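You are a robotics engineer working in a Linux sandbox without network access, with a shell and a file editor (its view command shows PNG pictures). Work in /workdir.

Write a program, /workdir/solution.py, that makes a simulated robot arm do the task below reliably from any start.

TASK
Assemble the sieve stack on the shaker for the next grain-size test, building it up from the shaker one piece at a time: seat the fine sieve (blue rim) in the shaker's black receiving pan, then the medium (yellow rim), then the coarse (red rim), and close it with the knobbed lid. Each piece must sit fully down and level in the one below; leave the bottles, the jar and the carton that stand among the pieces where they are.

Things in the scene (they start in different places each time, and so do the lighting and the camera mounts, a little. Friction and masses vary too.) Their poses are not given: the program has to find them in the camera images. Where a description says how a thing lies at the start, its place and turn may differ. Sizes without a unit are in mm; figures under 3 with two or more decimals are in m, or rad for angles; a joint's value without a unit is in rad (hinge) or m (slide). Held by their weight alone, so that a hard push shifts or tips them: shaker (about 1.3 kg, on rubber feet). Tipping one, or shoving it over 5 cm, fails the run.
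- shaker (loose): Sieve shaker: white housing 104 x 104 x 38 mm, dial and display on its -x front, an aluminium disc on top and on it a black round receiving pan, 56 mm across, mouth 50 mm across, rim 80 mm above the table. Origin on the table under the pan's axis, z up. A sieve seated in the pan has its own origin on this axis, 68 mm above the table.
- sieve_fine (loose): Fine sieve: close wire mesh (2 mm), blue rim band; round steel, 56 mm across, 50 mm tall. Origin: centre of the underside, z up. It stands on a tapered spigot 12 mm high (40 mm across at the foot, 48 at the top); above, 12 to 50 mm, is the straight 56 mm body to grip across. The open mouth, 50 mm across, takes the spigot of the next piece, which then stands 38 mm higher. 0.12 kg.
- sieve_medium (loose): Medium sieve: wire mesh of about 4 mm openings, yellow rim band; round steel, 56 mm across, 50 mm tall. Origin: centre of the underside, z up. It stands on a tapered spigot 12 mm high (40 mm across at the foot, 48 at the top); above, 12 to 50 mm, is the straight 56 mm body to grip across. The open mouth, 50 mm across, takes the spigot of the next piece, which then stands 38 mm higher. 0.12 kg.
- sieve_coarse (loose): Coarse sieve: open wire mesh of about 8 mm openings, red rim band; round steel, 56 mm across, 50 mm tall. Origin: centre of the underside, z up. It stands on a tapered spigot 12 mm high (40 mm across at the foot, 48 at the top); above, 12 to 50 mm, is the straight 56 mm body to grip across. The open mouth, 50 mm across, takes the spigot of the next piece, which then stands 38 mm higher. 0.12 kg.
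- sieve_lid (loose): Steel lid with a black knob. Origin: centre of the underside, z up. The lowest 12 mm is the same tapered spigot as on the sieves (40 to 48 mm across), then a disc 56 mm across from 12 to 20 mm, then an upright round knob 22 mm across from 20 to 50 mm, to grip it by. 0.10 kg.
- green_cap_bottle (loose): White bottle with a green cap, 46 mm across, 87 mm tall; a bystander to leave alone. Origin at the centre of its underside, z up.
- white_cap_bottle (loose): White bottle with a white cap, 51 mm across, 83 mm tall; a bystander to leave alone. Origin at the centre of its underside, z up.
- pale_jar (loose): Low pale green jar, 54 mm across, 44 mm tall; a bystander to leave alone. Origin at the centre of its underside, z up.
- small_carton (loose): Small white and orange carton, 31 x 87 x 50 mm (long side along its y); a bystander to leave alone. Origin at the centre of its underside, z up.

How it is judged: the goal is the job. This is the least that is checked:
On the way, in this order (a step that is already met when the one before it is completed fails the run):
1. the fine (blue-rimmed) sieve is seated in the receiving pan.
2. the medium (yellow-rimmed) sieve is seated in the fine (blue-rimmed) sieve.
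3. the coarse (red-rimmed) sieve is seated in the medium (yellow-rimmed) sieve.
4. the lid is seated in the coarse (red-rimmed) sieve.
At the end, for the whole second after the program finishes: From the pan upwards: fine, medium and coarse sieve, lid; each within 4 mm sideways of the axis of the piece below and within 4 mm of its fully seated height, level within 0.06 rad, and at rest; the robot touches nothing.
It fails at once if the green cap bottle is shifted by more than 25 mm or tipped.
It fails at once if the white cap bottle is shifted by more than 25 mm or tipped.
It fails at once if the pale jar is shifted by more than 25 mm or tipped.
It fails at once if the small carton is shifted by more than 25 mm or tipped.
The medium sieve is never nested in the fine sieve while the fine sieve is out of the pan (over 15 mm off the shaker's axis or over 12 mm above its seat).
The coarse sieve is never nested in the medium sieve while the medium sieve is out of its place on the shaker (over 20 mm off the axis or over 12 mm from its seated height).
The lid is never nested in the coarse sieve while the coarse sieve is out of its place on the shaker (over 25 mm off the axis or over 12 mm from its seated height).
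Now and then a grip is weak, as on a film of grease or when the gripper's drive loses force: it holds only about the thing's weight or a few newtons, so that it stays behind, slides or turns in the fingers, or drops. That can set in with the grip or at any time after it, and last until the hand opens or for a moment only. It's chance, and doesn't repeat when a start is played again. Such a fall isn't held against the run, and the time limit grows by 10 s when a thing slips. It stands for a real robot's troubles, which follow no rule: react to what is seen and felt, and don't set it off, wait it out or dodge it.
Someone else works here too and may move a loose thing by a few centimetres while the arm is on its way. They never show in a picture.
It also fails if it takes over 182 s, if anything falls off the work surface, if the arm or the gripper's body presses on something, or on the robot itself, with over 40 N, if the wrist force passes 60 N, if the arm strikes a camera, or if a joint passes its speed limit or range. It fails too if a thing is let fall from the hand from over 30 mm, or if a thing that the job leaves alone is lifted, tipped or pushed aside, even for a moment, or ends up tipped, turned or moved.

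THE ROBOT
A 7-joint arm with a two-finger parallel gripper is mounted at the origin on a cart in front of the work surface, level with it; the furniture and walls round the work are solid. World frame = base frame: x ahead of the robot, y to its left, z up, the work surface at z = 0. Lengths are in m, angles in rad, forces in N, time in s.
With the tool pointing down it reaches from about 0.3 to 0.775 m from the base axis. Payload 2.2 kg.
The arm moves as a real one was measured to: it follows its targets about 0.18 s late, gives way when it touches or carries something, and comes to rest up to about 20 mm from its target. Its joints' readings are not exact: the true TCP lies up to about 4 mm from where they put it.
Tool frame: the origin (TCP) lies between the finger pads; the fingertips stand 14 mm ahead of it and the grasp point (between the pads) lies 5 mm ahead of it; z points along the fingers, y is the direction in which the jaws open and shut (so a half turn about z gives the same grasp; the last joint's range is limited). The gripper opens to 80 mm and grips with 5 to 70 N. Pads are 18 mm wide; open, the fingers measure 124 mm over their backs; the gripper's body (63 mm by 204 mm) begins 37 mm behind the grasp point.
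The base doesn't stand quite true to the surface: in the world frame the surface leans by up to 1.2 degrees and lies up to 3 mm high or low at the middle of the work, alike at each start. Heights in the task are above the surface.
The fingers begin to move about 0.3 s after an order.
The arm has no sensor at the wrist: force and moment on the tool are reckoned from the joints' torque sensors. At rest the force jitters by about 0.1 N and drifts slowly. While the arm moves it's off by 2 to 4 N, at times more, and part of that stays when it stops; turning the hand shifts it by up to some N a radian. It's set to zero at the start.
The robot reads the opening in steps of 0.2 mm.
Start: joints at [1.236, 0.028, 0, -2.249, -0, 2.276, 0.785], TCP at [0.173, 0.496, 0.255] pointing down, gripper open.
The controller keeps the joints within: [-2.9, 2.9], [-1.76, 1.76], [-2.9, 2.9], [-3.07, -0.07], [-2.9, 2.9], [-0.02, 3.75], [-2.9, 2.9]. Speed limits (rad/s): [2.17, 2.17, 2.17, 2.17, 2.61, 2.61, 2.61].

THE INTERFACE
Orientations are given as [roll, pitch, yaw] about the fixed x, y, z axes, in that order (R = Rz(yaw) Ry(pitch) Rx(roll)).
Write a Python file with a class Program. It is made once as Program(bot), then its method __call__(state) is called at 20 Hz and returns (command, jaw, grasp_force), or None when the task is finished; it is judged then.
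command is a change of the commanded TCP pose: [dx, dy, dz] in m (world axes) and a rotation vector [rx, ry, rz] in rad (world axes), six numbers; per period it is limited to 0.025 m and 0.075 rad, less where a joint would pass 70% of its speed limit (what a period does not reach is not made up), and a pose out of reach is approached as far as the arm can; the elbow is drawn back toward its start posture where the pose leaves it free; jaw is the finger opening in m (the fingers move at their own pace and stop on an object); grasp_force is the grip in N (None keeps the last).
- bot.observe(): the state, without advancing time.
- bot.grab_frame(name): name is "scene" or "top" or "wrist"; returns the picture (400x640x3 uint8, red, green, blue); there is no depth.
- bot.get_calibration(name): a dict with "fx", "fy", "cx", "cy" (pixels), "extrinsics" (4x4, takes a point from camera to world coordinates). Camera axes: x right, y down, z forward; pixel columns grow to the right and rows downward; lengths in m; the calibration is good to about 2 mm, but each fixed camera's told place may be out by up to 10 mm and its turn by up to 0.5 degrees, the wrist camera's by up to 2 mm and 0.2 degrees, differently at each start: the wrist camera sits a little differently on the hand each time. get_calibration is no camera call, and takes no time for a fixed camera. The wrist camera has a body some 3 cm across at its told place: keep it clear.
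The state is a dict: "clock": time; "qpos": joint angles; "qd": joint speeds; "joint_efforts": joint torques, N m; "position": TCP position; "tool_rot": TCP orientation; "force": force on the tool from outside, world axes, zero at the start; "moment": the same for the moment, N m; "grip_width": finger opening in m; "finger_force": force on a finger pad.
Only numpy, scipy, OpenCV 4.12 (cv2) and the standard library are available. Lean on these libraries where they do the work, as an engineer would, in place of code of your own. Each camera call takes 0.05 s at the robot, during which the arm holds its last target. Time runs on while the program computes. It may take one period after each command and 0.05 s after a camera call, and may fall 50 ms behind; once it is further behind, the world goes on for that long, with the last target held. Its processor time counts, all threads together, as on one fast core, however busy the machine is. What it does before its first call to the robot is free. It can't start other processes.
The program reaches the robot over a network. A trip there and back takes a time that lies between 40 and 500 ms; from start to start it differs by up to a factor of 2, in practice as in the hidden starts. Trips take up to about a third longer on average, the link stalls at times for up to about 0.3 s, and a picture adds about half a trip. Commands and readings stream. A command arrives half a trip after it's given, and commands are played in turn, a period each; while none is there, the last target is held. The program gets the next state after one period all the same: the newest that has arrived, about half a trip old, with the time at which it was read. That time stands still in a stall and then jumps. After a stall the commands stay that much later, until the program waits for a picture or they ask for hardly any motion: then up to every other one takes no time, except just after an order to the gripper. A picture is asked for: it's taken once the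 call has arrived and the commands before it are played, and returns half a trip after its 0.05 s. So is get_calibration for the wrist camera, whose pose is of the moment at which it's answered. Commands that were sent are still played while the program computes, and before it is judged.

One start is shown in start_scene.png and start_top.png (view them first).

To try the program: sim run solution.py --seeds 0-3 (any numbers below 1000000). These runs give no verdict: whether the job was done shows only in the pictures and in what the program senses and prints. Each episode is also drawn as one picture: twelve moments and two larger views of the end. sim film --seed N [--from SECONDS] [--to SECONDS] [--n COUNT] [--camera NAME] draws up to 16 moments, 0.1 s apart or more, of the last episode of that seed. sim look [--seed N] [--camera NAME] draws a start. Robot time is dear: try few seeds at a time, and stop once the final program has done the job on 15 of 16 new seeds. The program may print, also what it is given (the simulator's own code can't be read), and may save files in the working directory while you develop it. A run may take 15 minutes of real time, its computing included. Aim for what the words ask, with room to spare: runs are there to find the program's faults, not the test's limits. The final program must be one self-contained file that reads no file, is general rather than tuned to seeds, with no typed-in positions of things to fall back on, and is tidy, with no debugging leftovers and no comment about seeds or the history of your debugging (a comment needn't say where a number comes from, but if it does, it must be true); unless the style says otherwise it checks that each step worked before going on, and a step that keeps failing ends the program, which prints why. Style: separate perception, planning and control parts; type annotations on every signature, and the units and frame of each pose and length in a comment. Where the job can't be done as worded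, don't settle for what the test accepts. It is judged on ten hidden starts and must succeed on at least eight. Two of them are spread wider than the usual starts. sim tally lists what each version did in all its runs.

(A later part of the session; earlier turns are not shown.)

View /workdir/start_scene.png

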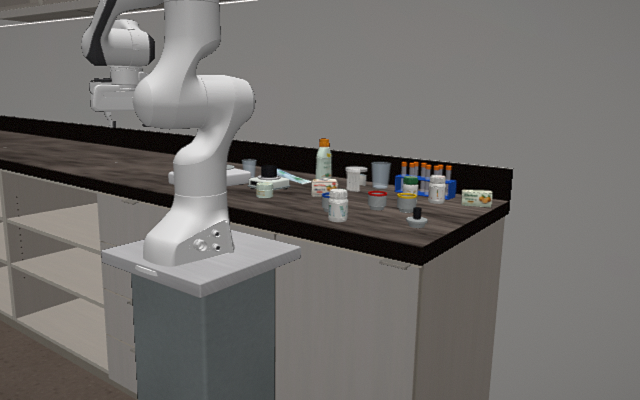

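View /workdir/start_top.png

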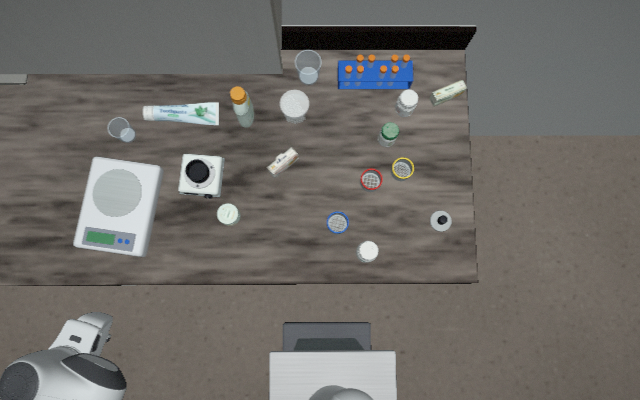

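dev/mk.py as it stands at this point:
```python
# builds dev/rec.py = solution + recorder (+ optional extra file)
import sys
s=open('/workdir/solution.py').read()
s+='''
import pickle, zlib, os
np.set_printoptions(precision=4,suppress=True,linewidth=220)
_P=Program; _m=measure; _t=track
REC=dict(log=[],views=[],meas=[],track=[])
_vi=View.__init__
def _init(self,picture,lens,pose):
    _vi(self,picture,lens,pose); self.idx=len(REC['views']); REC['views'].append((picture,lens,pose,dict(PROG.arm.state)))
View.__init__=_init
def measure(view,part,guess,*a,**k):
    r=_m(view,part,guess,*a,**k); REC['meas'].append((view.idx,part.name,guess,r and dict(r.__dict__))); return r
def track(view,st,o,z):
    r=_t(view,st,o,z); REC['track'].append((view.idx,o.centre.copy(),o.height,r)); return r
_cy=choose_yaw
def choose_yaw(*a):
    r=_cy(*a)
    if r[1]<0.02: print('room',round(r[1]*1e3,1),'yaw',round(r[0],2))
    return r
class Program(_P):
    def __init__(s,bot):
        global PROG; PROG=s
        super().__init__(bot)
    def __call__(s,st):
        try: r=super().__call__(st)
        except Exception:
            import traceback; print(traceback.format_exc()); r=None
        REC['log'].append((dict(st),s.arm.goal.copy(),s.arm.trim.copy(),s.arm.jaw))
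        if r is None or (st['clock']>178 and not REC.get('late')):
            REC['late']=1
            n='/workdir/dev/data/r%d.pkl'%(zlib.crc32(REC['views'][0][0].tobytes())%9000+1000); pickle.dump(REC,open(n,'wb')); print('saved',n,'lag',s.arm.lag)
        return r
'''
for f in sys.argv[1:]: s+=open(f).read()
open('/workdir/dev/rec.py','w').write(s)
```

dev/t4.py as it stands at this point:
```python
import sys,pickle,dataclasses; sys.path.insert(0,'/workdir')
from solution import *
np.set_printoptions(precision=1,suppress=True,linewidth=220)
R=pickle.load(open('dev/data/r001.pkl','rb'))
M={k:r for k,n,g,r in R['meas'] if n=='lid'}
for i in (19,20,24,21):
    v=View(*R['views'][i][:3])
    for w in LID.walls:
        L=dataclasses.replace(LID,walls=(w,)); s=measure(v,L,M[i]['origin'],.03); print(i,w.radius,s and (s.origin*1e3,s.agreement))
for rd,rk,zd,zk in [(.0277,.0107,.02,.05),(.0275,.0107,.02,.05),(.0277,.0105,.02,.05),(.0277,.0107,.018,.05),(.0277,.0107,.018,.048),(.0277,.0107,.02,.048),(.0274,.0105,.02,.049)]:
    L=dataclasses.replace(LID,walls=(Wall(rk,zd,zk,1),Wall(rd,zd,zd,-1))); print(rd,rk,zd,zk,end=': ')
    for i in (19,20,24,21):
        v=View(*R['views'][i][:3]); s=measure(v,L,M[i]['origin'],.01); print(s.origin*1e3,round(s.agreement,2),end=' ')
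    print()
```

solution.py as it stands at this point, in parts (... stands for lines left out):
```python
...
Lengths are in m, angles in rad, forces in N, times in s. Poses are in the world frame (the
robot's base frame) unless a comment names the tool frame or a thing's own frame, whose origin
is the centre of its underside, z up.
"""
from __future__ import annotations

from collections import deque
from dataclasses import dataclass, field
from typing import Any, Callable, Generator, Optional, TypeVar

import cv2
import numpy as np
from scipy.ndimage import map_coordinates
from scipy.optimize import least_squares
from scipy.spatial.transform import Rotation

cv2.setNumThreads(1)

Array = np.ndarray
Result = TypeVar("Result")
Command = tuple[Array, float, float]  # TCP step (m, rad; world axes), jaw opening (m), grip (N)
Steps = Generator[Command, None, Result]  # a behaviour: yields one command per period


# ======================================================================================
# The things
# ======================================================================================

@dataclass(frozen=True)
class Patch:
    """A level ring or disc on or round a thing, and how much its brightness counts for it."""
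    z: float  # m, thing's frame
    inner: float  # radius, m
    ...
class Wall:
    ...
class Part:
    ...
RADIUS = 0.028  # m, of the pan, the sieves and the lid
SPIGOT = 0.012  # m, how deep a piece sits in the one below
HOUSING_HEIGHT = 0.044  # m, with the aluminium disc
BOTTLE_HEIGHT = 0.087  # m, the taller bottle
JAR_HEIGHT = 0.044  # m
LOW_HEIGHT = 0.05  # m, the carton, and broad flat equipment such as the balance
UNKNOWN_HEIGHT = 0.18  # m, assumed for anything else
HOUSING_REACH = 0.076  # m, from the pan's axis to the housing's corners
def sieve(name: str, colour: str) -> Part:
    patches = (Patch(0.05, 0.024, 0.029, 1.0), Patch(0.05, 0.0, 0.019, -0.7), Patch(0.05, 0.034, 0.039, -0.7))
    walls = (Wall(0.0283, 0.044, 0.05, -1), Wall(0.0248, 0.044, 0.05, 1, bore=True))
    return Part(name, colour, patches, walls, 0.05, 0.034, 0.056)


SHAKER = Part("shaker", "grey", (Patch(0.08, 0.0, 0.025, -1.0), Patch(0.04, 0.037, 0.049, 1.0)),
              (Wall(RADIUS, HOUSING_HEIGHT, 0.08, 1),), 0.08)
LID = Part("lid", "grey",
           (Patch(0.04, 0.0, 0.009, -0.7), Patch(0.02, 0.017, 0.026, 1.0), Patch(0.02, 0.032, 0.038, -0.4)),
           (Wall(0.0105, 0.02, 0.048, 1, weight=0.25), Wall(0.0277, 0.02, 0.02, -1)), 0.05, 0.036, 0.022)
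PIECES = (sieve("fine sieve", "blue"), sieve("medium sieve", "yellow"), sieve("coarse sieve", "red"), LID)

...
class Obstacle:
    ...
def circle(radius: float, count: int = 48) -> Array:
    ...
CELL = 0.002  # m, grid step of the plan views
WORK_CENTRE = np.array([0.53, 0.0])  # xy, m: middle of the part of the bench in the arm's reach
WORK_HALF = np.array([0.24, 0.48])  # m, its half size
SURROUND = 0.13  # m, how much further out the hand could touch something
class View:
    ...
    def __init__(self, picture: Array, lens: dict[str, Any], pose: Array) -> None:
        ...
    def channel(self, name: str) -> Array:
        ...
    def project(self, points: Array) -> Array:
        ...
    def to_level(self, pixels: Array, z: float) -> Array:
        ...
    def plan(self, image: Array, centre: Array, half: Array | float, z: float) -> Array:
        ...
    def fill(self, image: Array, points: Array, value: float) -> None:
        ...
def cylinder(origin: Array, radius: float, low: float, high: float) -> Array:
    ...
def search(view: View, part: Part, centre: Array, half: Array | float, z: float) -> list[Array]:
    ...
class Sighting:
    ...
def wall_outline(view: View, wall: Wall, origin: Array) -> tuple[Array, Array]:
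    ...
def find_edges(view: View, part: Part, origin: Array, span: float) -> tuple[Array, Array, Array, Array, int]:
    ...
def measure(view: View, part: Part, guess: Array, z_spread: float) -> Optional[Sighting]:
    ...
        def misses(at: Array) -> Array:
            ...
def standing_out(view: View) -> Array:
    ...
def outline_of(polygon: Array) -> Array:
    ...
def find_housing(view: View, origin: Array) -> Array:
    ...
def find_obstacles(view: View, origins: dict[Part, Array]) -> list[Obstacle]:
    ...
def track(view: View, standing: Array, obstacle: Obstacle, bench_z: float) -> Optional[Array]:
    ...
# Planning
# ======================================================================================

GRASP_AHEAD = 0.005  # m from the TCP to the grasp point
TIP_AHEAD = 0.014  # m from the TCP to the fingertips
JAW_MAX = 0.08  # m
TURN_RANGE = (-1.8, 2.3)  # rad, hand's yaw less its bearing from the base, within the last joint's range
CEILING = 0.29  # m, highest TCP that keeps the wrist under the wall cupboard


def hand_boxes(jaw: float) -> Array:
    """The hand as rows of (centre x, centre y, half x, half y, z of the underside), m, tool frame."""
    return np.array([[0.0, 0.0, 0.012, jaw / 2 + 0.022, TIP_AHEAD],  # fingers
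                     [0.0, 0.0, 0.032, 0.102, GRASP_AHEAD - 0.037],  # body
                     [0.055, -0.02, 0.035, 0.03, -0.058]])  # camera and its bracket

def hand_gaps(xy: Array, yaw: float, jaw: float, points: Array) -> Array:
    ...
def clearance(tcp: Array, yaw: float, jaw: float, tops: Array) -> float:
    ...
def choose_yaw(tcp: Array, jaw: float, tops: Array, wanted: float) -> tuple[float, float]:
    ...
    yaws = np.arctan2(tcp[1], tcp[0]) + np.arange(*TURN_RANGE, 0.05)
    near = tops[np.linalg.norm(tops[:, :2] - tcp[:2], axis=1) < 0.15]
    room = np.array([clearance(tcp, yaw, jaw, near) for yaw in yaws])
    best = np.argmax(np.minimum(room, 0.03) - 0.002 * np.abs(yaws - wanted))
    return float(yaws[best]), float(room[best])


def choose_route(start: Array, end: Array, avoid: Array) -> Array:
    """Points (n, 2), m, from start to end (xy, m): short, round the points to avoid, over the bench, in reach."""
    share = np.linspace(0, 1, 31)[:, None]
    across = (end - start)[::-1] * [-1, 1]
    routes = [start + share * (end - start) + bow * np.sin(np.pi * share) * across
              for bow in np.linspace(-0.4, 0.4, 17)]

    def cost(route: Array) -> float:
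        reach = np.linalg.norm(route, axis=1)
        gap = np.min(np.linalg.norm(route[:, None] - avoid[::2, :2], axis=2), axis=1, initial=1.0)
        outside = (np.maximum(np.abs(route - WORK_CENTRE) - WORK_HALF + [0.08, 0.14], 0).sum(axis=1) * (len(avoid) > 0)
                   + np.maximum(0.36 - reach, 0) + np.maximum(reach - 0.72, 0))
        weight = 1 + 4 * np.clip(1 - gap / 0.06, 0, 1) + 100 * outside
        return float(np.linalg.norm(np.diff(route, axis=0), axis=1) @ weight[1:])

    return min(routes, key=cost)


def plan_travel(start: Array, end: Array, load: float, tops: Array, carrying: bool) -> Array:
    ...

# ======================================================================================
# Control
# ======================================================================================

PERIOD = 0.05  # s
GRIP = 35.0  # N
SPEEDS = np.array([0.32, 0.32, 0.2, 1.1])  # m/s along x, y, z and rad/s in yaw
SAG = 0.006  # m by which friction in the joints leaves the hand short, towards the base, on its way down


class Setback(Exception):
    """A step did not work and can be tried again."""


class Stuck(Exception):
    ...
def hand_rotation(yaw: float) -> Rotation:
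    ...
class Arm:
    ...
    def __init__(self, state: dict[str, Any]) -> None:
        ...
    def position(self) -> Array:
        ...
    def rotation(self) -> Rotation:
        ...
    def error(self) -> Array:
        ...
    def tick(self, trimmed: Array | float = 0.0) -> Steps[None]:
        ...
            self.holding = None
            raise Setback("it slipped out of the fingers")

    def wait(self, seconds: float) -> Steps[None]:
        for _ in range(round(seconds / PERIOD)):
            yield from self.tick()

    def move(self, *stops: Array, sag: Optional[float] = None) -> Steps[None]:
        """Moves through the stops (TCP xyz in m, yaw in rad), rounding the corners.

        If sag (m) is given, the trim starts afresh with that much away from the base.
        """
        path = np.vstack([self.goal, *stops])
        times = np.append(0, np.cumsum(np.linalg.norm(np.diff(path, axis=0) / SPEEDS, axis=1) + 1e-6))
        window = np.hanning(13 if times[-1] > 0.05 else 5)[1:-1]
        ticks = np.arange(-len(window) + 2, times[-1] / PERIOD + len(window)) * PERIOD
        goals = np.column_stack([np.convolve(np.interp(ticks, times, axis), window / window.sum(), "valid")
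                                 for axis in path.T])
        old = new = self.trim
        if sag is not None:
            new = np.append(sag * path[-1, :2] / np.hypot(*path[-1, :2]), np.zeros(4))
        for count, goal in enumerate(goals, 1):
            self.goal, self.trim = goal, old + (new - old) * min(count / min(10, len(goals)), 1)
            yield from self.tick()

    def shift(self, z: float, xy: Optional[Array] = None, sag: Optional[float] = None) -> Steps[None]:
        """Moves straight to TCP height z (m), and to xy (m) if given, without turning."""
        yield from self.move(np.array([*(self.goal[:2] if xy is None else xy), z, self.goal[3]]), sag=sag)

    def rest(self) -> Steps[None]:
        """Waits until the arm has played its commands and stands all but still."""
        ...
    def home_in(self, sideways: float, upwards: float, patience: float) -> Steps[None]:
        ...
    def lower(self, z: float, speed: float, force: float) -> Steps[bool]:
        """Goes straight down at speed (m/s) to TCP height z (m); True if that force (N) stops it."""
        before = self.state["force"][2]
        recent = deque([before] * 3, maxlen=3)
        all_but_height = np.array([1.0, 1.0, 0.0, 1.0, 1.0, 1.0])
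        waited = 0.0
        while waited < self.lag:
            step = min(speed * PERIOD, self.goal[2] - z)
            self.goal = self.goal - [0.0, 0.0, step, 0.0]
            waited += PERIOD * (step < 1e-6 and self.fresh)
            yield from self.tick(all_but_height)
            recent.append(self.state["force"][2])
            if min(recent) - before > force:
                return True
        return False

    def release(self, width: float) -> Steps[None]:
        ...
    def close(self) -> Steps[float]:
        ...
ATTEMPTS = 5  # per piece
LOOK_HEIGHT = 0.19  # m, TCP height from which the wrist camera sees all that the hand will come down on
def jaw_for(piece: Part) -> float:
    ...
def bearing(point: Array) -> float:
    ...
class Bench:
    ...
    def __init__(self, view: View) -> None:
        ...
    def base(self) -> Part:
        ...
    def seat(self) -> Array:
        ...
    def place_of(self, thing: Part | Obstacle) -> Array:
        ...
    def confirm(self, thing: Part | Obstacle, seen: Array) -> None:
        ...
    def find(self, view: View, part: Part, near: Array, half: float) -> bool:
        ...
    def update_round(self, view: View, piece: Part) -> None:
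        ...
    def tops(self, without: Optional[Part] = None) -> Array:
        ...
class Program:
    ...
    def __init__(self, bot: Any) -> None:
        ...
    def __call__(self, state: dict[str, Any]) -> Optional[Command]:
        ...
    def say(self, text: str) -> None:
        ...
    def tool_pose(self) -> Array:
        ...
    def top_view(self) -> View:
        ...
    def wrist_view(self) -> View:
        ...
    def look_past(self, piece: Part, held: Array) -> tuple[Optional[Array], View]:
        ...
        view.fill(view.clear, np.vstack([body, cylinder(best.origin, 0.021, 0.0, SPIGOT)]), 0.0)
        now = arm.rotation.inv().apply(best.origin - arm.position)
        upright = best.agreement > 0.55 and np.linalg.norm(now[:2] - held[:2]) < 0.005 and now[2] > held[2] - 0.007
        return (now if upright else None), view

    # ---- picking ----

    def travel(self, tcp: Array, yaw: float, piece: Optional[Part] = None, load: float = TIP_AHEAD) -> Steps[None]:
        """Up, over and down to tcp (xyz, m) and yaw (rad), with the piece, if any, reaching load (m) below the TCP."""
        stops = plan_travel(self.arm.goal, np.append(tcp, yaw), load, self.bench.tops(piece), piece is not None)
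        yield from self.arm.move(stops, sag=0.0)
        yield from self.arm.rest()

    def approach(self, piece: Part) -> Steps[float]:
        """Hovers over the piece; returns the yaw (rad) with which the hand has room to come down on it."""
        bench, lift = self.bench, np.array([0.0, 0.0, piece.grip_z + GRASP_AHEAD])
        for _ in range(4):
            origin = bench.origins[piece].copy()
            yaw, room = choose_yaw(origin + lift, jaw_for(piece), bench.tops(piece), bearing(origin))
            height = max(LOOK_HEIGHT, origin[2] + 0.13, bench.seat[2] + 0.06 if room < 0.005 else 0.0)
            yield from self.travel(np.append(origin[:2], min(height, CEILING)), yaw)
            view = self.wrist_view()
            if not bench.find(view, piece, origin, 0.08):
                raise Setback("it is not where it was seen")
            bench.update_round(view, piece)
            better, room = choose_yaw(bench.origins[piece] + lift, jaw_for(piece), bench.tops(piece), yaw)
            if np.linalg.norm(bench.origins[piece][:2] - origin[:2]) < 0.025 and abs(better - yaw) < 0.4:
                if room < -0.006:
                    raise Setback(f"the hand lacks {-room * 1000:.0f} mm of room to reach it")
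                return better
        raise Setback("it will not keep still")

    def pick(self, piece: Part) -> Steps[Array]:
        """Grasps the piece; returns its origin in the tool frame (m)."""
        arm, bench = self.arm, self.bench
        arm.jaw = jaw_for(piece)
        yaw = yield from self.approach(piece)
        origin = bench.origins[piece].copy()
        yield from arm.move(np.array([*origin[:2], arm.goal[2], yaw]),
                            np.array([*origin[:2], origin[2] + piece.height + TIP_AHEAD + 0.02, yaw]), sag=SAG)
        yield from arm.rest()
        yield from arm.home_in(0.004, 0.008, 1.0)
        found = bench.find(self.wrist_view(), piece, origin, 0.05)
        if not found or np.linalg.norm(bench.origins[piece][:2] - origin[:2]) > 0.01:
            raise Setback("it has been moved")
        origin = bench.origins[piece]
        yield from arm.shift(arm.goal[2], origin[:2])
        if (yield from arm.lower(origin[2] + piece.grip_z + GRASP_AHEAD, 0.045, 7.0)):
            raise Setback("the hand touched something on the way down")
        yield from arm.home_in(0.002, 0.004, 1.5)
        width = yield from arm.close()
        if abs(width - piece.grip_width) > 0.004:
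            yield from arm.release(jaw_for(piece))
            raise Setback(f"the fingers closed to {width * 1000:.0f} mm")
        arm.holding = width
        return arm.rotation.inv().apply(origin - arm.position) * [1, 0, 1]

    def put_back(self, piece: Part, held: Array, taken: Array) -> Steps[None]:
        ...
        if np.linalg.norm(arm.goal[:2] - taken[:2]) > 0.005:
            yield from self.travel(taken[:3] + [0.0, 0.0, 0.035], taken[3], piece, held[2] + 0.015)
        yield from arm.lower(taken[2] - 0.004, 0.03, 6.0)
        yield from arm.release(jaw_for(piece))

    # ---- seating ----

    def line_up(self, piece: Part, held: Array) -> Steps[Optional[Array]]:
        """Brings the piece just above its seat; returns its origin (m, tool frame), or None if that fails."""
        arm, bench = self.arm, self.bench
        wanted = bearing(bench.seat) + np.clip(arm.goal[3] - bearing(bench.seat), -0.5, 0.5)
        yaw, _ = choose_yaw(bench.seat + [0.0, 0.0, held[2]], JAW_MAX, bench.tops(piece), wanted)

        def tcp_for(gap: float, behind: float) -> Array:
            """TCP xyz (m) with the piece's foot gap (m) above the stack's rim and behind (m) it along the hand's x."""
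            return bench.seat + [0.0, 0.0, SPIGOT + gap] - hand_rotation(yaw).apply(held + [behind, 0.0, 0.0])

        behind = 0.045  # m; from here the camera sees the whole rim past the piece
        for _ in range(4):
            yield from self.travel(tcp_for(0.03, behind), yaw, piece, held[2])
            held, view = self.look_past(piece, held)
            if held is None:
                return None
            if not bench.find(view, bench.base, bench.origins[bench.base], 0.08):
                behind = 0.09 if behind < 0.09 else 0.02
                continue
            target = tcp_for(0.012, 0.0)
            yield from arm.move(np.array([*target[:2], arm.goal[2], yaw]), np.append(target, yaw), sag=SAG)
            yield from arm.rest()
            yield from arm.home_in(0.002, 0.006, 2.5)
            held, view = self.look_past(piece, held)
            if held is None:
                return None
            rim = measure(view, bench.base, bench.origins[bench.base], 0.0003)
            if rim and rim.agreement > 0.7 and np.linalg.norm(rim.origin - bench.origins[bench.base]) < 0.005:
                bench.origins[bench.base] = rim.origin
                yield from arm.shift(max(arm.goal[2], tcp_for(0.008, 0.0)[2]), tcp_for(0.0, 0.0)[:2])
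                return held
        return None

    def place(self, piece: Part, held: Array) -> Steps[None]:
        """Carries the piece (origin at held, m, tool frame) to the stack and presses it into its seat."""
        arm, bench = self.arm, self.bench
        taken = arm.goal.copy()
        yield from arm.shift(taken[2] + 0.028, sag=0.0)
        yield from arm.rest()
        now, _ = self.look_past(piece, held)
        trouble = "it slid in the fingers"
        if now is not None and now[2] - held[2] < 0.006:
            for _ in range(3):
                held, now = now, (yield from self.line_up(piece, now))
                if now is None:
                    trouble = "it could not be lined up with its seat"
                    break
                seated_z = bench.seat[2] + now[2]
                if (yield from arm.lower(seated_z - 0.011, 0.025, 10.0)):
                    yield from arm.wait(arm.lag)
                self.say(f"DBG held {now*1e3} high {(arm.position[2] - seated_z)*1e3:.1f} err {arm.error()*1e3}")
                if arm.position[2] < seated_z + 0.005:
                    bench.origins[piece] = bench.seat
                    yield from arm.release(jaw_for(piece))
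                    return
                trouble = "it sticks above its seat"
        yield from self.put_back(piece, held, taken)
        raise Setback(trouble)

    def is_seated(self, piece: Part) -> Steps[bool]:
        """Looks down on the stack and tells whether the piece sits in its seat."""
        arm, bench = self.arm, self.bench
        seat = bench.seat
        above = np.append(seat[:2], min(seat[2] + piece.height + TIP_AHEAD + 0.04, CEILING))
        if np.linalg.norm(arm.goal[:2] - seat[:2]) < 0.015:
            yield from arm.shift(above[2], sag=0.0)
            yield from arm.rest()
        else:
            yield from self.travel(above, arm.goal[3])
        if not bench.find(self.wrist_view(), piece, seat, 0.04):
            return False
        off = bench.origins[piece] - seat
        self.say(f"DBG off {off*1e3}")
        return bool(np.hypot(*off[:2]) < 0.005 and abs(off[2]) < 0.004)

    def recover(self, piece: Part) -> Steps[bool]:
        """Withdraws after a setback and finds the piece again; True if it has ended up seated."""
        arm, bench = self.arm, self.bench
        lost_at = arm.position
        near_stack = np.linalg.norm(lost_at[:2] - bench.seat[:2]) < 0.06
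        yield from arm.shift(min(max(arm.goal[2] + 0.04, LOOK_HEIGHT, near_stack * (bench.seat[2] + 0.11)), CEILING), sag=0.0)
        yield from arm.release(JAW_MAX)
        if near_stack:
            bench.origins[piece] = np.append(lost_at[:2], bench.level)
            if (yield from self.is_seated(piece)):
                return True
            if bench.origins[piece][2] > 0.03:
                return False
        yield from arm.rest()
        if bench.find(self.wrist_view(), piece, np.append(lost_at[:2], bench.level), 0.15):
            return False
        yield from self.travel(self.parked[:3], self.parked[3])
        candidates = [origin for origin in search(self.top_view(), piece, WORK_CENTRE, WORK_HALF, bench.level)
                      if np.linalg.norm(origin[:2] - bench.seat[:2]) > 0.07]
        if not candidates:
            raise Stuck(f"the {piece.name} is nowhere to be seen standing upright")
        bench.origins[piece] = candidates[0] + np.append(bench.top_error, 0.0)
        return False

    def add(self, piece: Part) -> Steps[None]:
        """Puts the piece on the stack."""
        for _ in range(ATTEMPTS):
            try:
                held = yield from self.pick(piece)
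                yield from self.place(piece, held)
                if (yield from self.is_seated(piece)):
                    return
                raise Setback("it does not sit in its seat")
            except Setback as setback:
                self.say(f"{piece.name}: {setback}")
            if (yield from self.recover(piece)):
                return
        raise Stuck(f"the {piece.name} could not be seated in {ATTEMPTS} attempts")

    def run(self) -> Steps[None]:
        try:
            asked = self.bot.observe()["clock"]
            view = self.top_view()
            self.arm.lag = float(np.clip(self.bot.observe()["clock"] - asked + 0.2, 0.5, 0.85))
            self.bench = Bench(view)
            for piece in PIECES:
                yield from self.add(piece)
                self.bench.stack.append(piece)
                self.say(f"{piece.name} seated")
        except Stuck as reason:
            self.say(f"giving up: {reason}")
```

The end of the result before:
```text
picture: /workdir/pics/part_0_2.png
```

```bash
cd /workdir; python3 - <<'E'
import pickle,cv2,numpy as np
o=[]
for r in (9607,5009,8548,1610):
    R=pickle.load(open(f'dev/data/r{r}.pkl','rb')); V=R['views']
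    o.append(np.hstack([V[0][0],V[-2][0],V[-1][0]])[...,::-1])
cv2.imwrite('m.png',np.vstack(o))
E
```

View /workdir/m.png

View /workdir/pics/part_0_2.png

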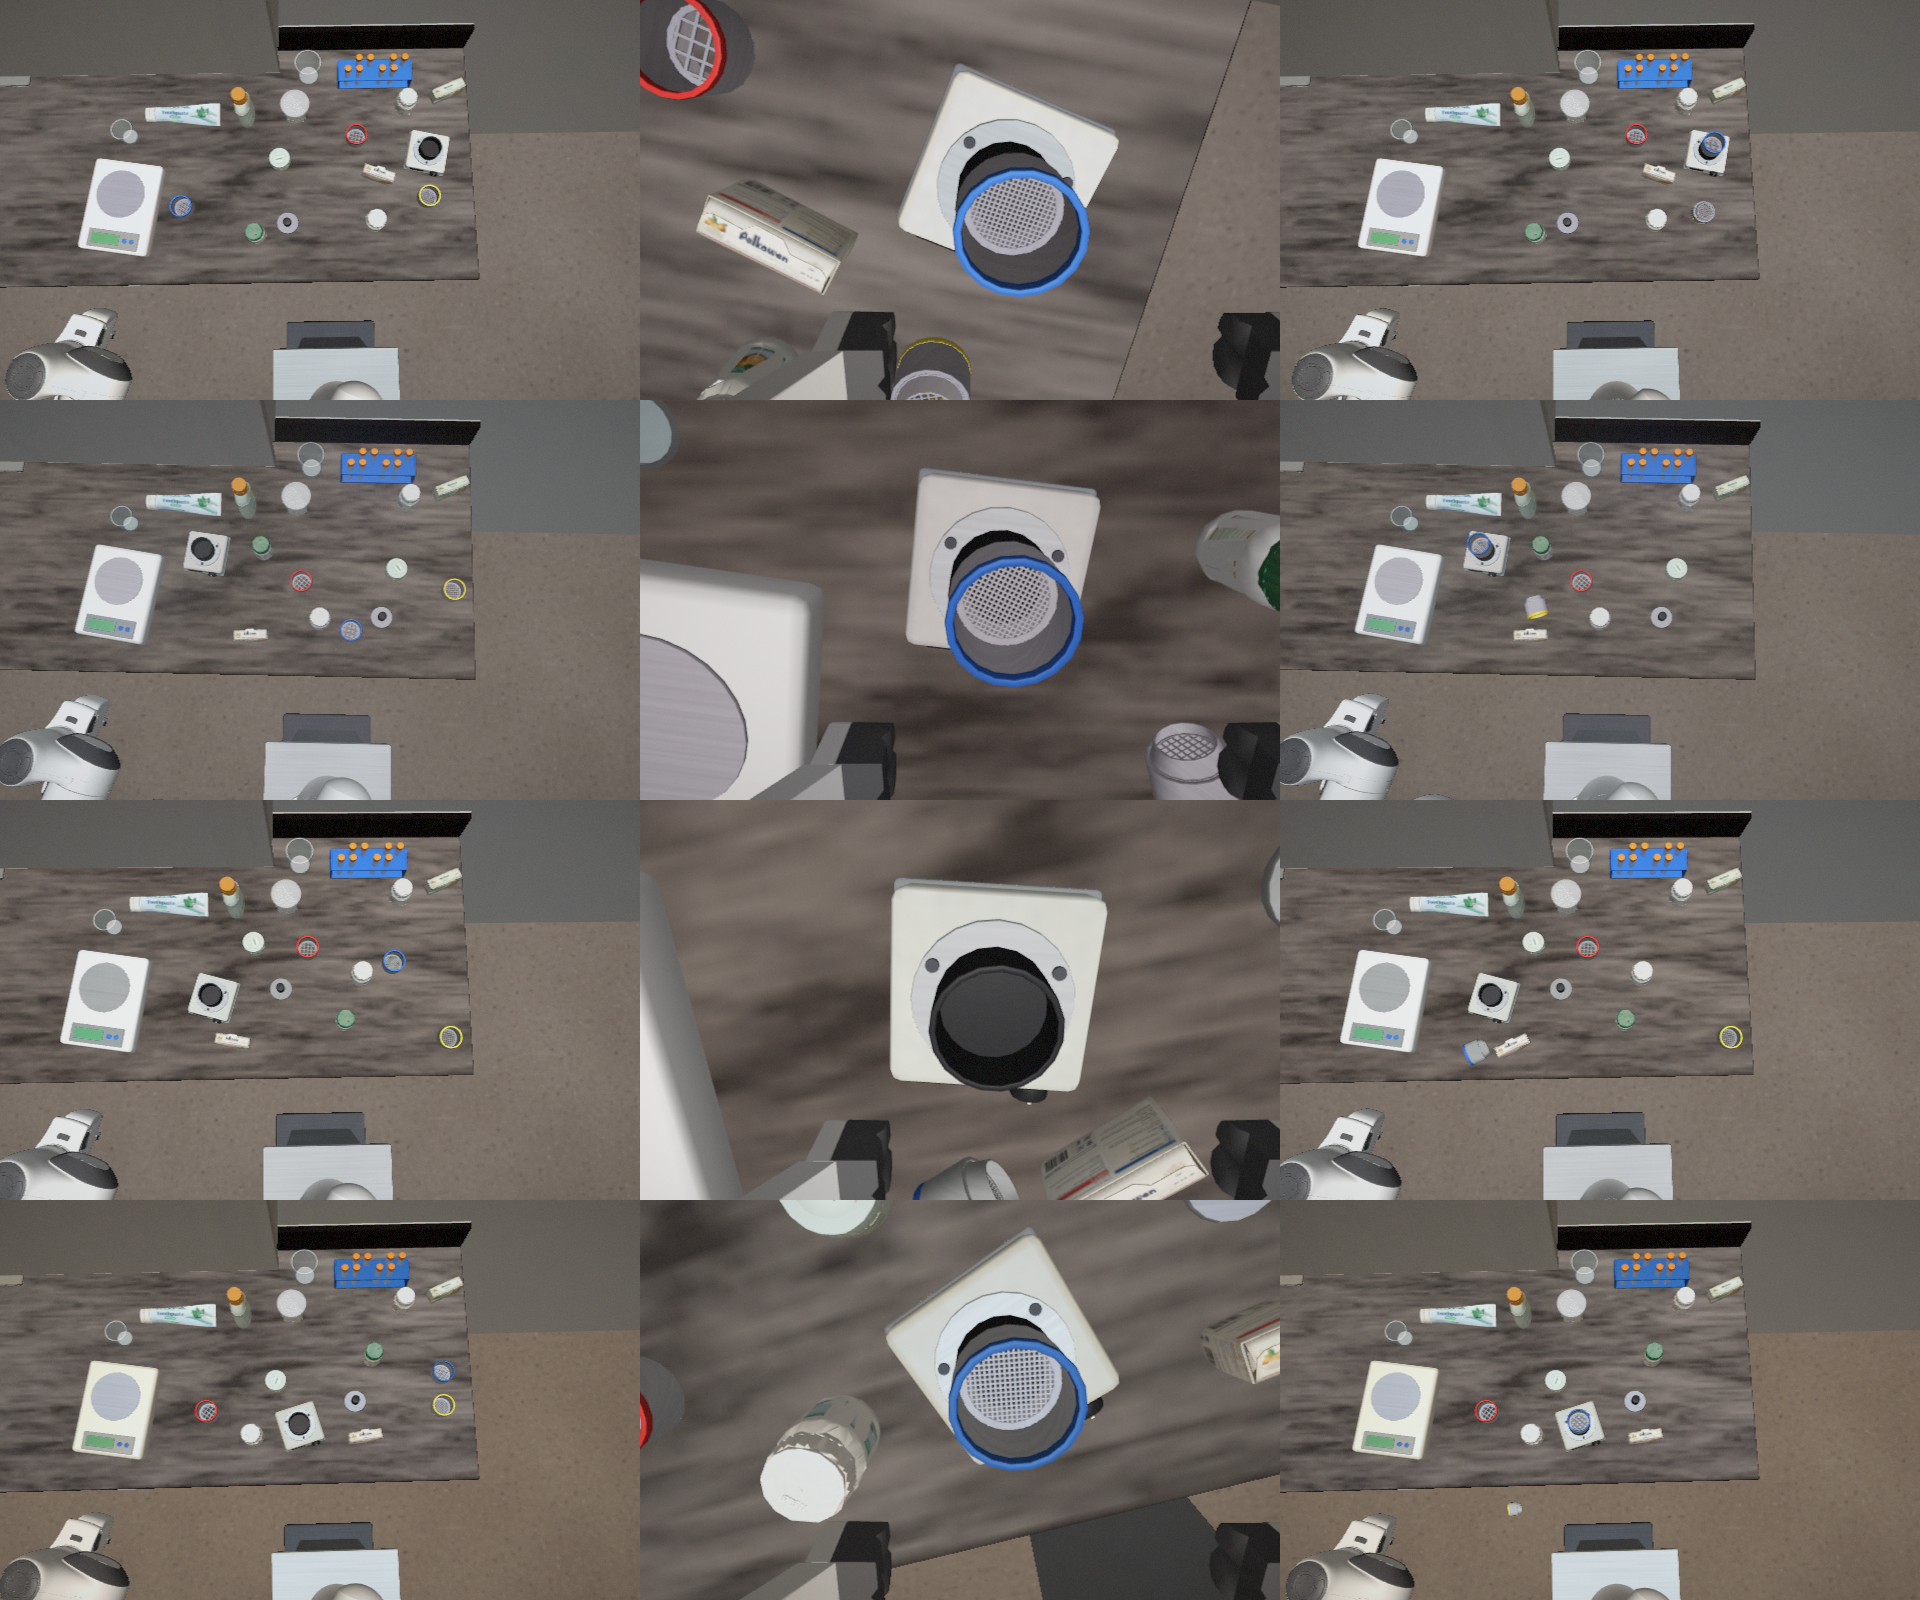

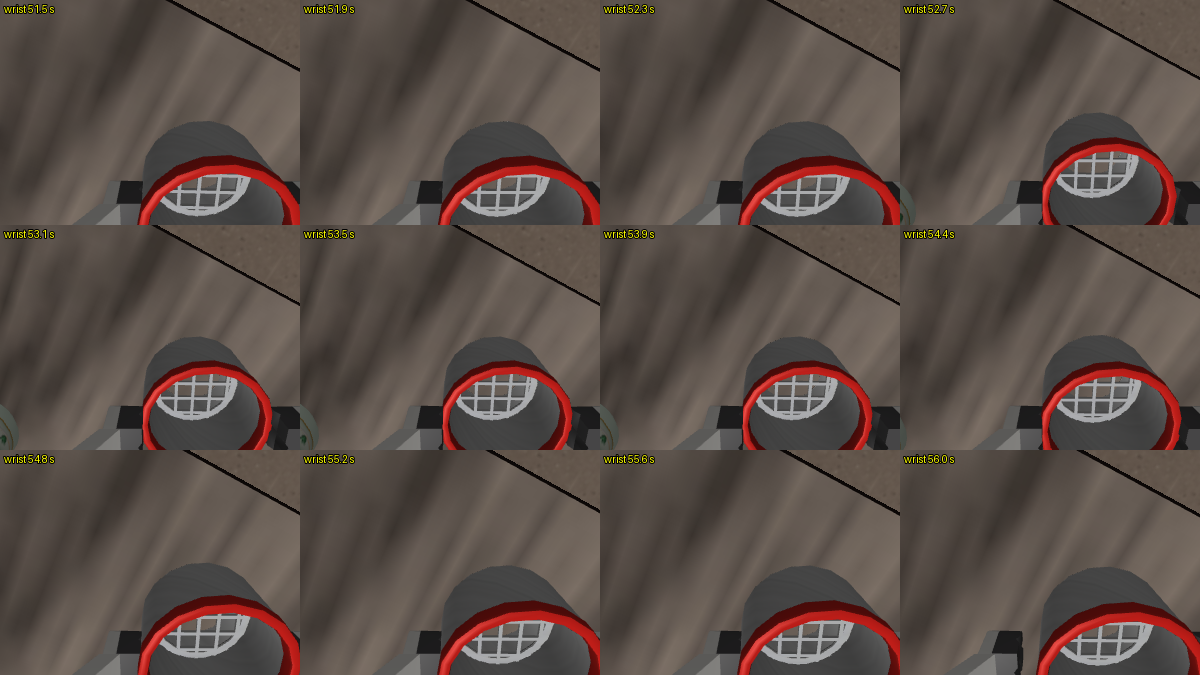

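```bash
cd /workdir; cat > dev/droptest.py <<'E'

class Program(Program):
    def run(s):
        s.bench=b=Bench(s.top_view()); arm=s.arm; arm.lag=.6
        cases=[(.04,.3),(.04,.15),(.11,.0),(.07,.2),(.11,.12),(.04,.3),(.04,.22),(.11,.12),(.07,.3),(.18,0)]
        ps=[PIECES[1],PIECES[2],PIECES[3]]; k=0
        for h,v in cases:
            if s.arm.state['clock']>155 or k>=len(ps): break
            p=ps[k]
            try: held=yield from s.pick(p)
            except Setback as e: s.say(str(e)); yield from arm.shift(.19); k+=1; continue
            x=.42+.07*k
            yield from s.travel(np.array([x,.12,h+held[2]+.004]),0.,p,held[2])
            arm.holding=None; w=arm.state['grip_width']
            for i in range(18):
                arm.goal=arm.goal-[0,v*.05*min(1,i/3),0,0]*(i<11) if False else arm.goal-np.array([0,v*.05*min(1,i/3)*(i<13),0,0])
                if i==4: arm.jaw=w+.004
                yield from arm.tick()
            arm.jaw=.08
            yield from arm.shift(.22,np.array([x-.02,.12-v*.4])); yield from arm.rest()
            ok=b.find(s.wrist_view(),p,np.array([x,.12-v*.4,0]),.14)
            s.say(f"{p.name} h {h} v {v} upright {ok} {b.origins[p]}")
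            if not ok: k+=1
E
python3 dev/mk.py dev/droptest.py; time sim run dev/rec.py --seeds 0
```

```text
seed 0: ran (111.66 s, 0.75 s of it while the program computed)
  peaks (forces smoothed over 0.04 s; joint_speed as a share of its limit): {'wrist_N': 2.54, 'joint_speed': 0.37}
  printed:
      14.3 s  medium sieve h 0.04 v 0.3 upright True [ 0.4083 -0.0193  0.0022]
      26.1 s  medium sieve h 0.04 v 0.15 upright True [0.4129 0.0691 0.001 ]
      37.5 s  medium sieve h 0.11 v 0.0 upright False [0.4114 0.0728 0.0016]
      49.6 s  coarse sieve h 0.07 v 0.2 upright True [0.4952 0.0283 0.0015]
      60.7 s  coarse sieve h 0.11 v 0.12 upright False [0.4943 0.0324 0.0019]
      74.8 s  lid h 0.04 v 0.3 upright True [ 0.5773  0.0003 -0.0004]
      87.1 s  lid h 0.04 v 0.22 upright True [ 0.555   0.0355 -0.0006]
      98.6 s  lid h 0.11 v 0.12 upright True [ 0.5641  0.074  -0.001 ]
     110.2 s  lid h 0.07 v 0.3 upright False [0.5629 0.0778 0.0005]
    saved /workdir/dev/data/r1003.pkl lag 0.6
seed 0 drawn, picture: /workdir/pics/film_11_0.png
1 run

real	1m36.578s
user	0m0.032s
sys	0m0.009s
```

```bash
cd /workdir; python3 - <<'E'
s=open('solution.py').read()
def rep(a,b):
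    global s
    assert s.count(a)==1,(s.count(a),a)
    s=s.replace(a,b)
def between(a,b,new):
    global s
    i=s.index(a); j=s.index(b,i); s=s[:i]+new+s[j:]
rep("(Wall(RADIUS, HOUSING_HEIGHT, 0.08, 1),)","(Wall(0.0277, HOUSING_HEIGHT, 0.08, 1),)")
rep("from scipy.spatial.transform","from scipy.spatial import cKDTree\nfrom scipy.spatial.transform")
rep("from dataclasses import dataclass, field\nfrom typing import Any, Callable, Generator","from dataclasses import dataclass\nfrom itertools import product\nfrom typing import Any, Generator")
between("def choose_route","# ======================================================================================\n# Control",'''def direct_route(start: Array, end: Array) -> Array:
    """Points (n, 2), m, straight from start to end (xy, m), except to keep away from the arm's base."""
    route = np.linspace(start, end, ROUTE_POINTS)
    least = min(0.36, np.hypot(*start), np.hypot(*end))
    return route * np.maximum(least / np.linalg.norm(route, axis=1, keepdims=True), 1)


def carrying_route(start: Array, end: Array, tops: Array) -> Array:
    """Points (n, 2), m, from start to end (xy, m): short, through the gaps between the tops, off the bench's edge."""
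    share = np.linspace(0, 1, ROUTE_POINTS)
    bends = np.array(list(product(np.linspace(-0.3, 0.3, 13), np.linspace(-0.15, 0.15, 7), np.linspace(-0.08, 0.08, 5))))
    aside = bends @ np.sin(np.pi * np.outer([1, 2, 3], share))
    routes = np.linspace(start, end, ROUTE_POINTS) + aside[..., None] * (end - start)[::-1] * [-1, 1]
    gap = np.minimum(cKDTree(tops[:, :2]).query(routes)[0],
                     cKDTree(tops[tops[:, 2] > 0.065, :2]).query(routes)[0] - 0.015)
    reach = np.linalg.norm(routes, axis=2)
    outside = (np.maximum(np.abs(routes - WORK_CENTRE) - WORK_HALF + [0.09, 0.16], 0).sum(axis=2)
               + np.maximum(reach - 0.72, 0))
    weight = 1 + 4 * np.clip((0.075 - gap) / 0.03, 0, 2) + 100 * outside
    return routes[np.argmin(np.sum(np.linalg.norm(np.diff(routes, axis=1), axis=2) * weight[:, 1:], axis=1))]


def plan_travel(start: Array, end: Array, jaw: float, tops: Array, load: Optional[float], level: float) -> Array:
    """Stops (n, 4) from start to end (TCP xyz in m, yaw in rad) that clear the tops (n, 3).

    A piece, whose foot is load (m) below the TCP, is carried close above the bench (at height
    level, m) wherever there is room, so that it lands on its foot if it slips.
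    """
    if load is None:
        route, needed = direct_route(start[:2], end[:2]), np.linspace(start[2], end[2], ROUTE_POINTS)
    else:
        route, needed = carrying_route(start[:2], end[:2], tops), np.full(ROUTE_POINTS, level + load + 0.035)
    along = np.append(0, np.cumsum(np.linalg.norm(np.diff(route, axis=0), axis=1)))
    yaws = np.linspace(start[3], end[3], ROUTE_POINTS)
    margins = np.minimum(0.008 + 0.5 * along, 0.032)  # m; the hand strays more once it is under way
    undersides = np.append(hand_boxes(jaw)[:, 4], TIP_AHEAD if load is None else load)
    for i, (xy, yaw) in enumerate(zip(route, yaws)):
        gaps = np.vstack([hand_gaps(xy, yaw, jaw, tops), np.linalg.norm(tops[:, :2] - xy, axis=1) - RADIUS])
        needed[i] = np.max((tops[:, 2] + undersides[:, None] + 0.021)[gaps < margins[i]], initial=needed[i])
    needed[[0, -1]] = np.maximum(needed[[0, -1]], [start[2], end[2]])
    heights = np.max(needed - 2.0 * np.abs(along[:, None] - along), axis=1)  # ramps in place of steps
    return np.vstack([np.column_stack([route, np.minimum(heights, CEILING), yaws]), end])


''')
rep("CEILING = 0.29  # m, highest TCP that keeps the wrist under the wall cupboard\n","CEILING = 0.29  # m, highest TCP that keeps the wrist under the wall cupboard\nROUTE_POINTS = 51\n")
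rep('''SPEEDS = np.array([0.32, 0.32, 0.2, 1.1])  # m/s along x, y, z and rad/s in yaw
SAG = 0.006  # m by which friction in the joints leaves the hand short, towards the base, on its way down
''','''SPEEDS = np.array([0.32, 0.32, 0.22, 1.1])  # m/s along x, y, z and rad/s in yaw
LADEN_SPEEDS = np.array([0.24, 0.24, 0.2, 1.0])
# Friction in the joints leaves the hand short of its target. Trims (away from the base, up), m, that make up for it:
GOING_UP = (0.0, 0.008)
GOING_DOWN = (0.006, 0.005)
''')
rep("def move(self, *stops: Array, sag: Optional[float] = None)","def move(self, *stops: Array, trim: Optional[tuple[float, float]] = None)")
rep("If sag (m) is given, the trim starts afresh with that much away from the base.","If a trim (away from the base, up; m) is given, it takes the place of the one learned so far.")
rep('''        times = np.append(0, np.cumsum(np.linalg.norm(np.diff(path, axis=0) / SPEEDS, axis=1) + 1e-6))''','''        speeds = SPEEDS if self.holding is None else LADEN_SPEEDS
        times = np.append(0, np.cumsum(np.linalg.norm(np.diff(path, axis=0) / speeds, axis=1) + 1e-6))''')
rep('''        if sag is not None:
            new = np.append(sag * path[-1, :2] / np.hypot(*path[-1, :2]), np.zeros(4))''','''        if trim is not None:
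            new = np.append(trim[0] * path[-1, :2] / np.hypot(*path[-1, :2]), [trim[1], 0.0, 0.0, 0.0])''')
rep("xy: Optional[Array] = None, sag: Optional[float] = None)","xy: Optional[Array] = None, trim: Optional[tuple[float, float]] = None)")
rep("self.goal[3]]), sag=sag)","self.goal[3]]), trim=trim)")
rep('''        before = self.state["force"][2]
''','''        self.goal[2], self.trim[2] = self.goal[2] + self.trim[2], 0.0  # a slow descent needs no trim in height
        before = self.state["force"][2]
''')
between("    def travel(self","    def approach",'''    def travel(self, tcp: Array, yaw: float, piece: Optional[Part] = None, load: Optional[float] = None) -> Steps[None]:
        """Goes to tcp (xyz, m) and yaw (rad), with the piece, if any, reaching load (m) below the TCP."""
        arm, bench = self.arm, self.bench
        stops = plan_travel(arm.goal, np.append(tcp, yaw), arm.holding or JAW_MAX, bench.tops(piece), load, bench.level)
        yield from arm.move(stops, trim=GOING_UP)
        yield from arm.rest()

''')
rep("yaw]), sag=SAG)\n        yield from arm.rest()\n        yield from arm.home_in(0.004","yaw]),\n                            trim=GOING_DOWN)\n        yield from arm.rest()\n        yield from arm.home_in(0.004")
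between("    def line_up","    def is_seated",'''    def line_up(self, piece: Part, held: Array) -> Steps[Optional[Array]]:
        """Brings the piece just above its seat; returns its origin (m, tool frame), or None if that fails."""
        arm, bench = self.arm, self.bench
        wanted = bearing(bench.seat) + np.clip(arm.goal[3] - bearing(bench.seat), -0.5, 0.5)
        yaw, _ = choose_yaw(bench.seat + [0.0, 0.0, held[2]], JAW_MAX, bench.tops(piece), wanted)

        def tcp_for(gap: float, behind: float = 0.0) -> Array:
            """TCP xyz (m) with the piece's foot gap (m) above the stack's rim and behind (m) it along the hand's x."""
            return bench.seat + [0.0, 0.0, SPIGOT + gap] - hand_rotation(yaw).apply(held + [behind, 0.0, 0.0])

        for behind in (0.045, 0.08, 0.02, 0.045):
            yield from self.travel(tcp_for(0.012), yaw, piece, held[2])
            yield from arm.home_in(0.003, 0.006, 2.0)
            held, view = self.look_past(piece, held)
            if held is None:
                return None
            rim = measure(view, bench.base, bench.origins[bench.base], 0.0003)  # its front shows past the piece
            if rim and rim.agreement > 0.75 and np.linalg.norm(rim.origin - bench.origins[bench.base]) < 0.007:
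                bench.origins[bench.base] = rim.origin
                yield from arm.shift(max(arm.goal[2], tcp_for(0.008)[2]), tcp_for(0.0)[:2])
                yield from arm.home_in(0.002, 0.01, 1.5)
                return held
            self.say(f"the {bench.base.name} is not where it was seen")
            yield from self.travel(tcp_for(0.035, behind), yaw, piece, held[2])
            held, view = self.look_past(piece, held)
            if held is None:
                return None
            bench.find(view, bench.base, bench.origins[bench.base], 0.08)
        return None

    def place(self, piece: Part, held: Array) -> Steps[None]:
        """Carries the piece (origin at held, m, tool frame) to the stack and presses it into its seat."""
        arm, bench = self.arm, self.bench
        taken = arm.goal.copy()
        yield from arm.shift(taken[2] + 0.021, trim=GOING_UP)
        yield from arm.rest()
        now, _ = self.look_past(piece, held)
        trouble = "the grip is weak"
        if now is not None and now[2] - held[2] < 0.006 and arm.state["finger_force"] > GRIP / 2:
            for _ in range(3):
                held, now = now, (yield from self.line_up(piece, now))
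                if now is None:
                    trouble = "it could not be lined up with its seat"
                    break
                seated_z = bench.seat[2] + now[2]
                if (yield from arm.lower(seated_z - 0.008, 0.03, 10.0)):
                    yield from arm.wait(arm.lag)
                self.say(f"DBG held {now*1e3} high {(arm.position[2] - seated_z)*1e3:.1f} err {arm.error()[:3]*1e3}")
                if arm.position[2] < seated_z + 0.005:
                    bench.origins[piece] = bench.seat
                    yield from arm.release(jaw_for(piece))
                    return
                trouble = "it sticks above its seat"
        yield from self.put_back(piece, held, taken)
        raise Setback(trouble)

''')
rep("yield from arm.shift(above[2], sag=0.0)","yield from arm.shift(above[2], trim=GOING_UP)")
rep("abs(off[2]) < 0.004)","abs(off[2]) < 0.0045)")
between("        near_stack = ","        yield from self.travel(self.parked",'''        from_stack = np.linalg.norm(lost_at[:2] - bench.seat[:2])
        height = min(max(0.23, bench.seat[2] + 0.1 if from_stack < 0.2 else 0.0), CEILING)
        yield from arm.shift(height, trim=GOING_UP)
        yield from arm.release(JAW_MAX)
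        bench.origins[piece] = np.append(lost_at[:2], bench.level)
        if from_stack < 0.06:
            if (yield from self.is_seated(piece)):
                return True
            if bench.origins[piece][2] > 0.03:  # askew on the stack: take it from there
                return False
        yield from self.travel(np.append(lost_at[:2], height), arm.goal[3])
        if bench.find(self.wrist_view(), piece, bench.origins[piece], 0.15):
            return False
''')
rep('''    def add(self''','''    def find_pan(self) -> Steps[None]:
        """Measures the pan with the wrist camera."""
        origin = self.bench.origins[SHAKER]
        for height in (LOOK_HEIGHT, 0.26):
            yield from self.travel(np.append(origin[:2], height), bearing(origin))
            if self.bench.find(self.wrist_view(), SHAKER, origin, 0.08):
                return
        raise Stuck("the shaker's pan is not where it was seen")

    def add(self''')
rep("            self.bench = Bench(view)\n","            self.bench = Bench(view)\n            yield from self.find_pan()\n")
open('solution.py','w').write(s)

m=open('dev/mk.py').read()
m=m.replace("        REC['log'].append(","""        try:
            b=s.bench; p=np.array(st['position']); cur=PIECES[min(len(b.stack)-1,3)]
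            tops=b.tops(cur); tops=tops[(np.linalg.norm(tops[:,:2]-b.seat[:2],axis=1)>.03)|(np.linalg.norm(p[:2]-b.seat[:2])>.02)]
            und=np.append(hand_boxes(st['grip_width'])[:,4],.042 if s.arm.holding else -1)
            g=np.vstack([hand_gaps(p[:2],st['tool_rot'][2],st['grip_width'],tops),np.linalg.norm(tops[:,:2]-p[:2],axis=1)-RADIUS])
            d=np.maximum(g,(p[2]-und[:,None])-tops[:,2]); k=np.unravel_index(d.argmin(),d.shape)
            key=(len(b.stack),bool(s.arm.holding)); REC.setdefault('min',{})
            if d[k]*1e3<REC['min'].get(key,(1e9,))[0]: REC['min'][key]=(round(float(d[k])*1e3),int(k[0]),round(st['clock'],1))
            if s.arm.holding:
                REC['th']=REC.get('th',0)+.05; REC['thi']=REC.get('thi',0)+.05*(p[2]>.1 and np.linalg.norm(p[:2]-b.seat[:2])>.008)
                if st['finger_force']<20 and not REC.get(('ff',len(b.stack))): REC['ff',len(b.stack)]=1; print('low finger force',round(st['clock'],1),st['finger_force'])
        except AttributeError: pass
        if r is None: print('min gaps',sorted(REC['min'].values())[:3],'held s',round(REC.get('th',0),1),'high s',round(REC.get('thi',0),1))
        REC['log'].append(""")
m=m.replace("precision=4","precision=1")
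open('dev/mk.py','w').write(m)
E
python3 dev/mk.py; time sim run dev/rec.py --seeds 2,3,5,14
```

```text
seed 2: ran (82.5 s, 1.2 s of it while the program computed)
  peaks (forces smoothed over 0.04 s; joint_speed as a share of its limit): {'wrist_N': 7.2, 'joint_speed': 0.32}; upsets: ['sieve_fine was moved 19 mm at 6.7 s']
  printed:
      20.1 s  DBG held [-1.3 -0.  43.1] high -1.5 err [ 1.  -1.4 -6.5]
      23.0 s  DBG off [-0.5 -0.5  1.8]
      23.0 s  fine sieve seated
      40.0 s  DBG held [-0.5  0.  43.1] high -2.7 err [ 1.9 -1.3 -5.3]
      42.6 s  DBG off [-1.3 -0.4  0.5]
      42.6 s  medium sieve seated
      58.9 s  DBG held [ 0.1  0.2 40.5] high -1.6 err [ 1.9 -2.3 -6.4]
      61.5 s  DBG off [-1.5 -0.1 -0.8]
      61.5 s  coarse sieve seated
      78.4 s  DBG held [ 0.7  0.1 42. ] high 1.5 err [-5.2  1.7 -9.5]
      81.0 s  DBG off [ 3.7 -3.2 -0.3]
      81.0 s  lid seated
    min gaps [(15, 3, 73.1), (16, 2, 14.2), (17, 2, 13.4)] held s 28.1 high s 4.0
    saved /workdir/dev/data/r8641.pkl lag 0.6500000000000001
seed 3: ran (106.77 s, 1.45 s of it while the program computed)
  peaks (forces smoothed over 0.04 s; joint_speed as a share of its limit): {'wrist_N': 5.63, 'joint_speed': 0.4}; upsets: ['sieve_fine was moved 25 mm at 4.0 s']
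  printed:
    low finger force 15.9 11.973600124911172
      20.3 s  fine sieve: the grip is weak
      39.3 s  DBG held [-0.3  0.7 42.5] high 1.1 err [ 2.4 -2.  -9.1]
      42.2 s  DBG off [-0.5  0.5  2.9]
      42.2 s  fine sieve seated
      59.0 s  DBG held [-0.4 -0.  42.8] high -0.4 err [-0.5 -0.1 -7.6]
      61.8 s  DBG off [ 2.  -1.1  1.1]
      61.8 s  medium sieve seated
      78.1 s  DBG held [-0.1  0.4 42.1] high -1.0 err [-0.9  0.3 -7. ]
      81.0 s  DBG off [-1.4  0.4 -0.3]
      81.0 s  coarse sieve seated
     102.4 s  DBG held [ 0.7  0.5 41.1] high -0.2 err [-2.8 -0.1 -7.8]
     105.2 s  DBG off [ 2.6 -1.7 -0.8]
     105.2 s  lid seated
    min gaps [(16, 3, 97.4), (18, 3, 19.4), (20, 2, 72.6)] held s 33.9 high s 5.2
    saved /workdir/dev/data/r4933.pkl lag 0.7250000000000001
seed 5: ran (97.78 s, 1.15 s of it while the program computed)
  peaks (forces smoothed over 0.04 s; joint_speed as a share of its limit): {'wrist_N': 5.56, 'joint_speed': 0.44}
  printed:
      27.7 s  DBG held [-0.7  0.6 41.9] high 0.2 err [-0.7 -0.7 -8.2]
      30.4 s  DBG off [0.3 0.9 2.4]
      30.4 s  fine sieve seated
    low finger force 40.8 19.73939996038098
      44.6 s  the fine sieve is not where it was seen
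      52.5 s  DBG held [ 2.8  0.9 47.2] high -5.6 err [-0.4 -0.4 -2.4]
      55.2 s  DBG off [-1.3 -0.7  1. ]
      55.2 s  medium sieve seated
    room -3.4 yaw 0.55
    room -3.8 yaw 0.55
      72.0 s  DBG held [-0.7  0.7 41.6] high -1.9 err [-1.  -0.  -6.1]
      74.8 s  DBG off [ 1.  -0.8  0.2]
      74.8 s  coarse sieve seated
      93.5 s  DBG held [-0.5  0.1 40.4] high 1.0 err [-1.7  1.2 -9. ]
      96.2 s  DBG off [-2.1  0.6 -2.2]
      96.2 s  lid seated
    min gaps [(-10, 1, 66.1), (-5, 2, 60.8), (18, 0, 36.1)] held s 38.7 high s 10.0
    saved /workdir/dev/data/r9607.pkl lag 0.7167000000000001
seed 14: ran (80.09 s, 0.99 s of it while the program computed)
  peaks (forces smoothed over 0.04 s; joint_speed as a share of its limit): {'wrist_N': 8.85, 'joint_speed': 0.49}
  printed:
      19.5 s  DBG held [-0.1  0.9 41.7] high 2.1 err [  1.7  -2.  -10.1]
      21.9 s  DBG off [-0.2  0.4  3.2]
      21.9 s  fine sieve seated
      40.0 s  DBG held [-1.4  0.3 38.8] high -0.1 err [ 3.2 -0.6 -7.9]
      42.5 s  DBG off [-0.8 -1.3 -0. ]
      42.5 s  medium sieve seated
    room -9.7 yaw -0.65
    room 12.6 yaw -0.26
      57.6 s  DBG held [-0.3  0.3 40.6] high -0.7 err [ 2.3 -0.2 -7.3]
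      60.1 s  DBG off [-0.3 -1.1  0.2]
      60.1 s  coarse sieve seated
      76.2 s  DBG held [ 0.7  0.4 39. ] high 1.2 err [-5.8 -0.2 -9.2]
      78.6 s  DBG off [ 3.2 -1.3 -1.3]
      78.6 s  lid seated
    min gaps [(8, 1, 49.0), (10, 1, 50.8), (16, 1, 70.4)] held s 29.0 high s 6.0
    saved /workdir/dev/data/r9349.pkl lag 0.6000000000000001
seed 2 drawn, picture: /workdir/pics/film_15_2.png
seed 3 drawn, picture: /workdir/pics/film_15_3.png
seed 5 drawn, picture: /workdir/pics/film_15_5.png
seed 14 drawn, picture: /workdir/pics/film_15_14.png
4 run

real	2m9.248s
user	0m0.030s
sys	0m0.009s
```

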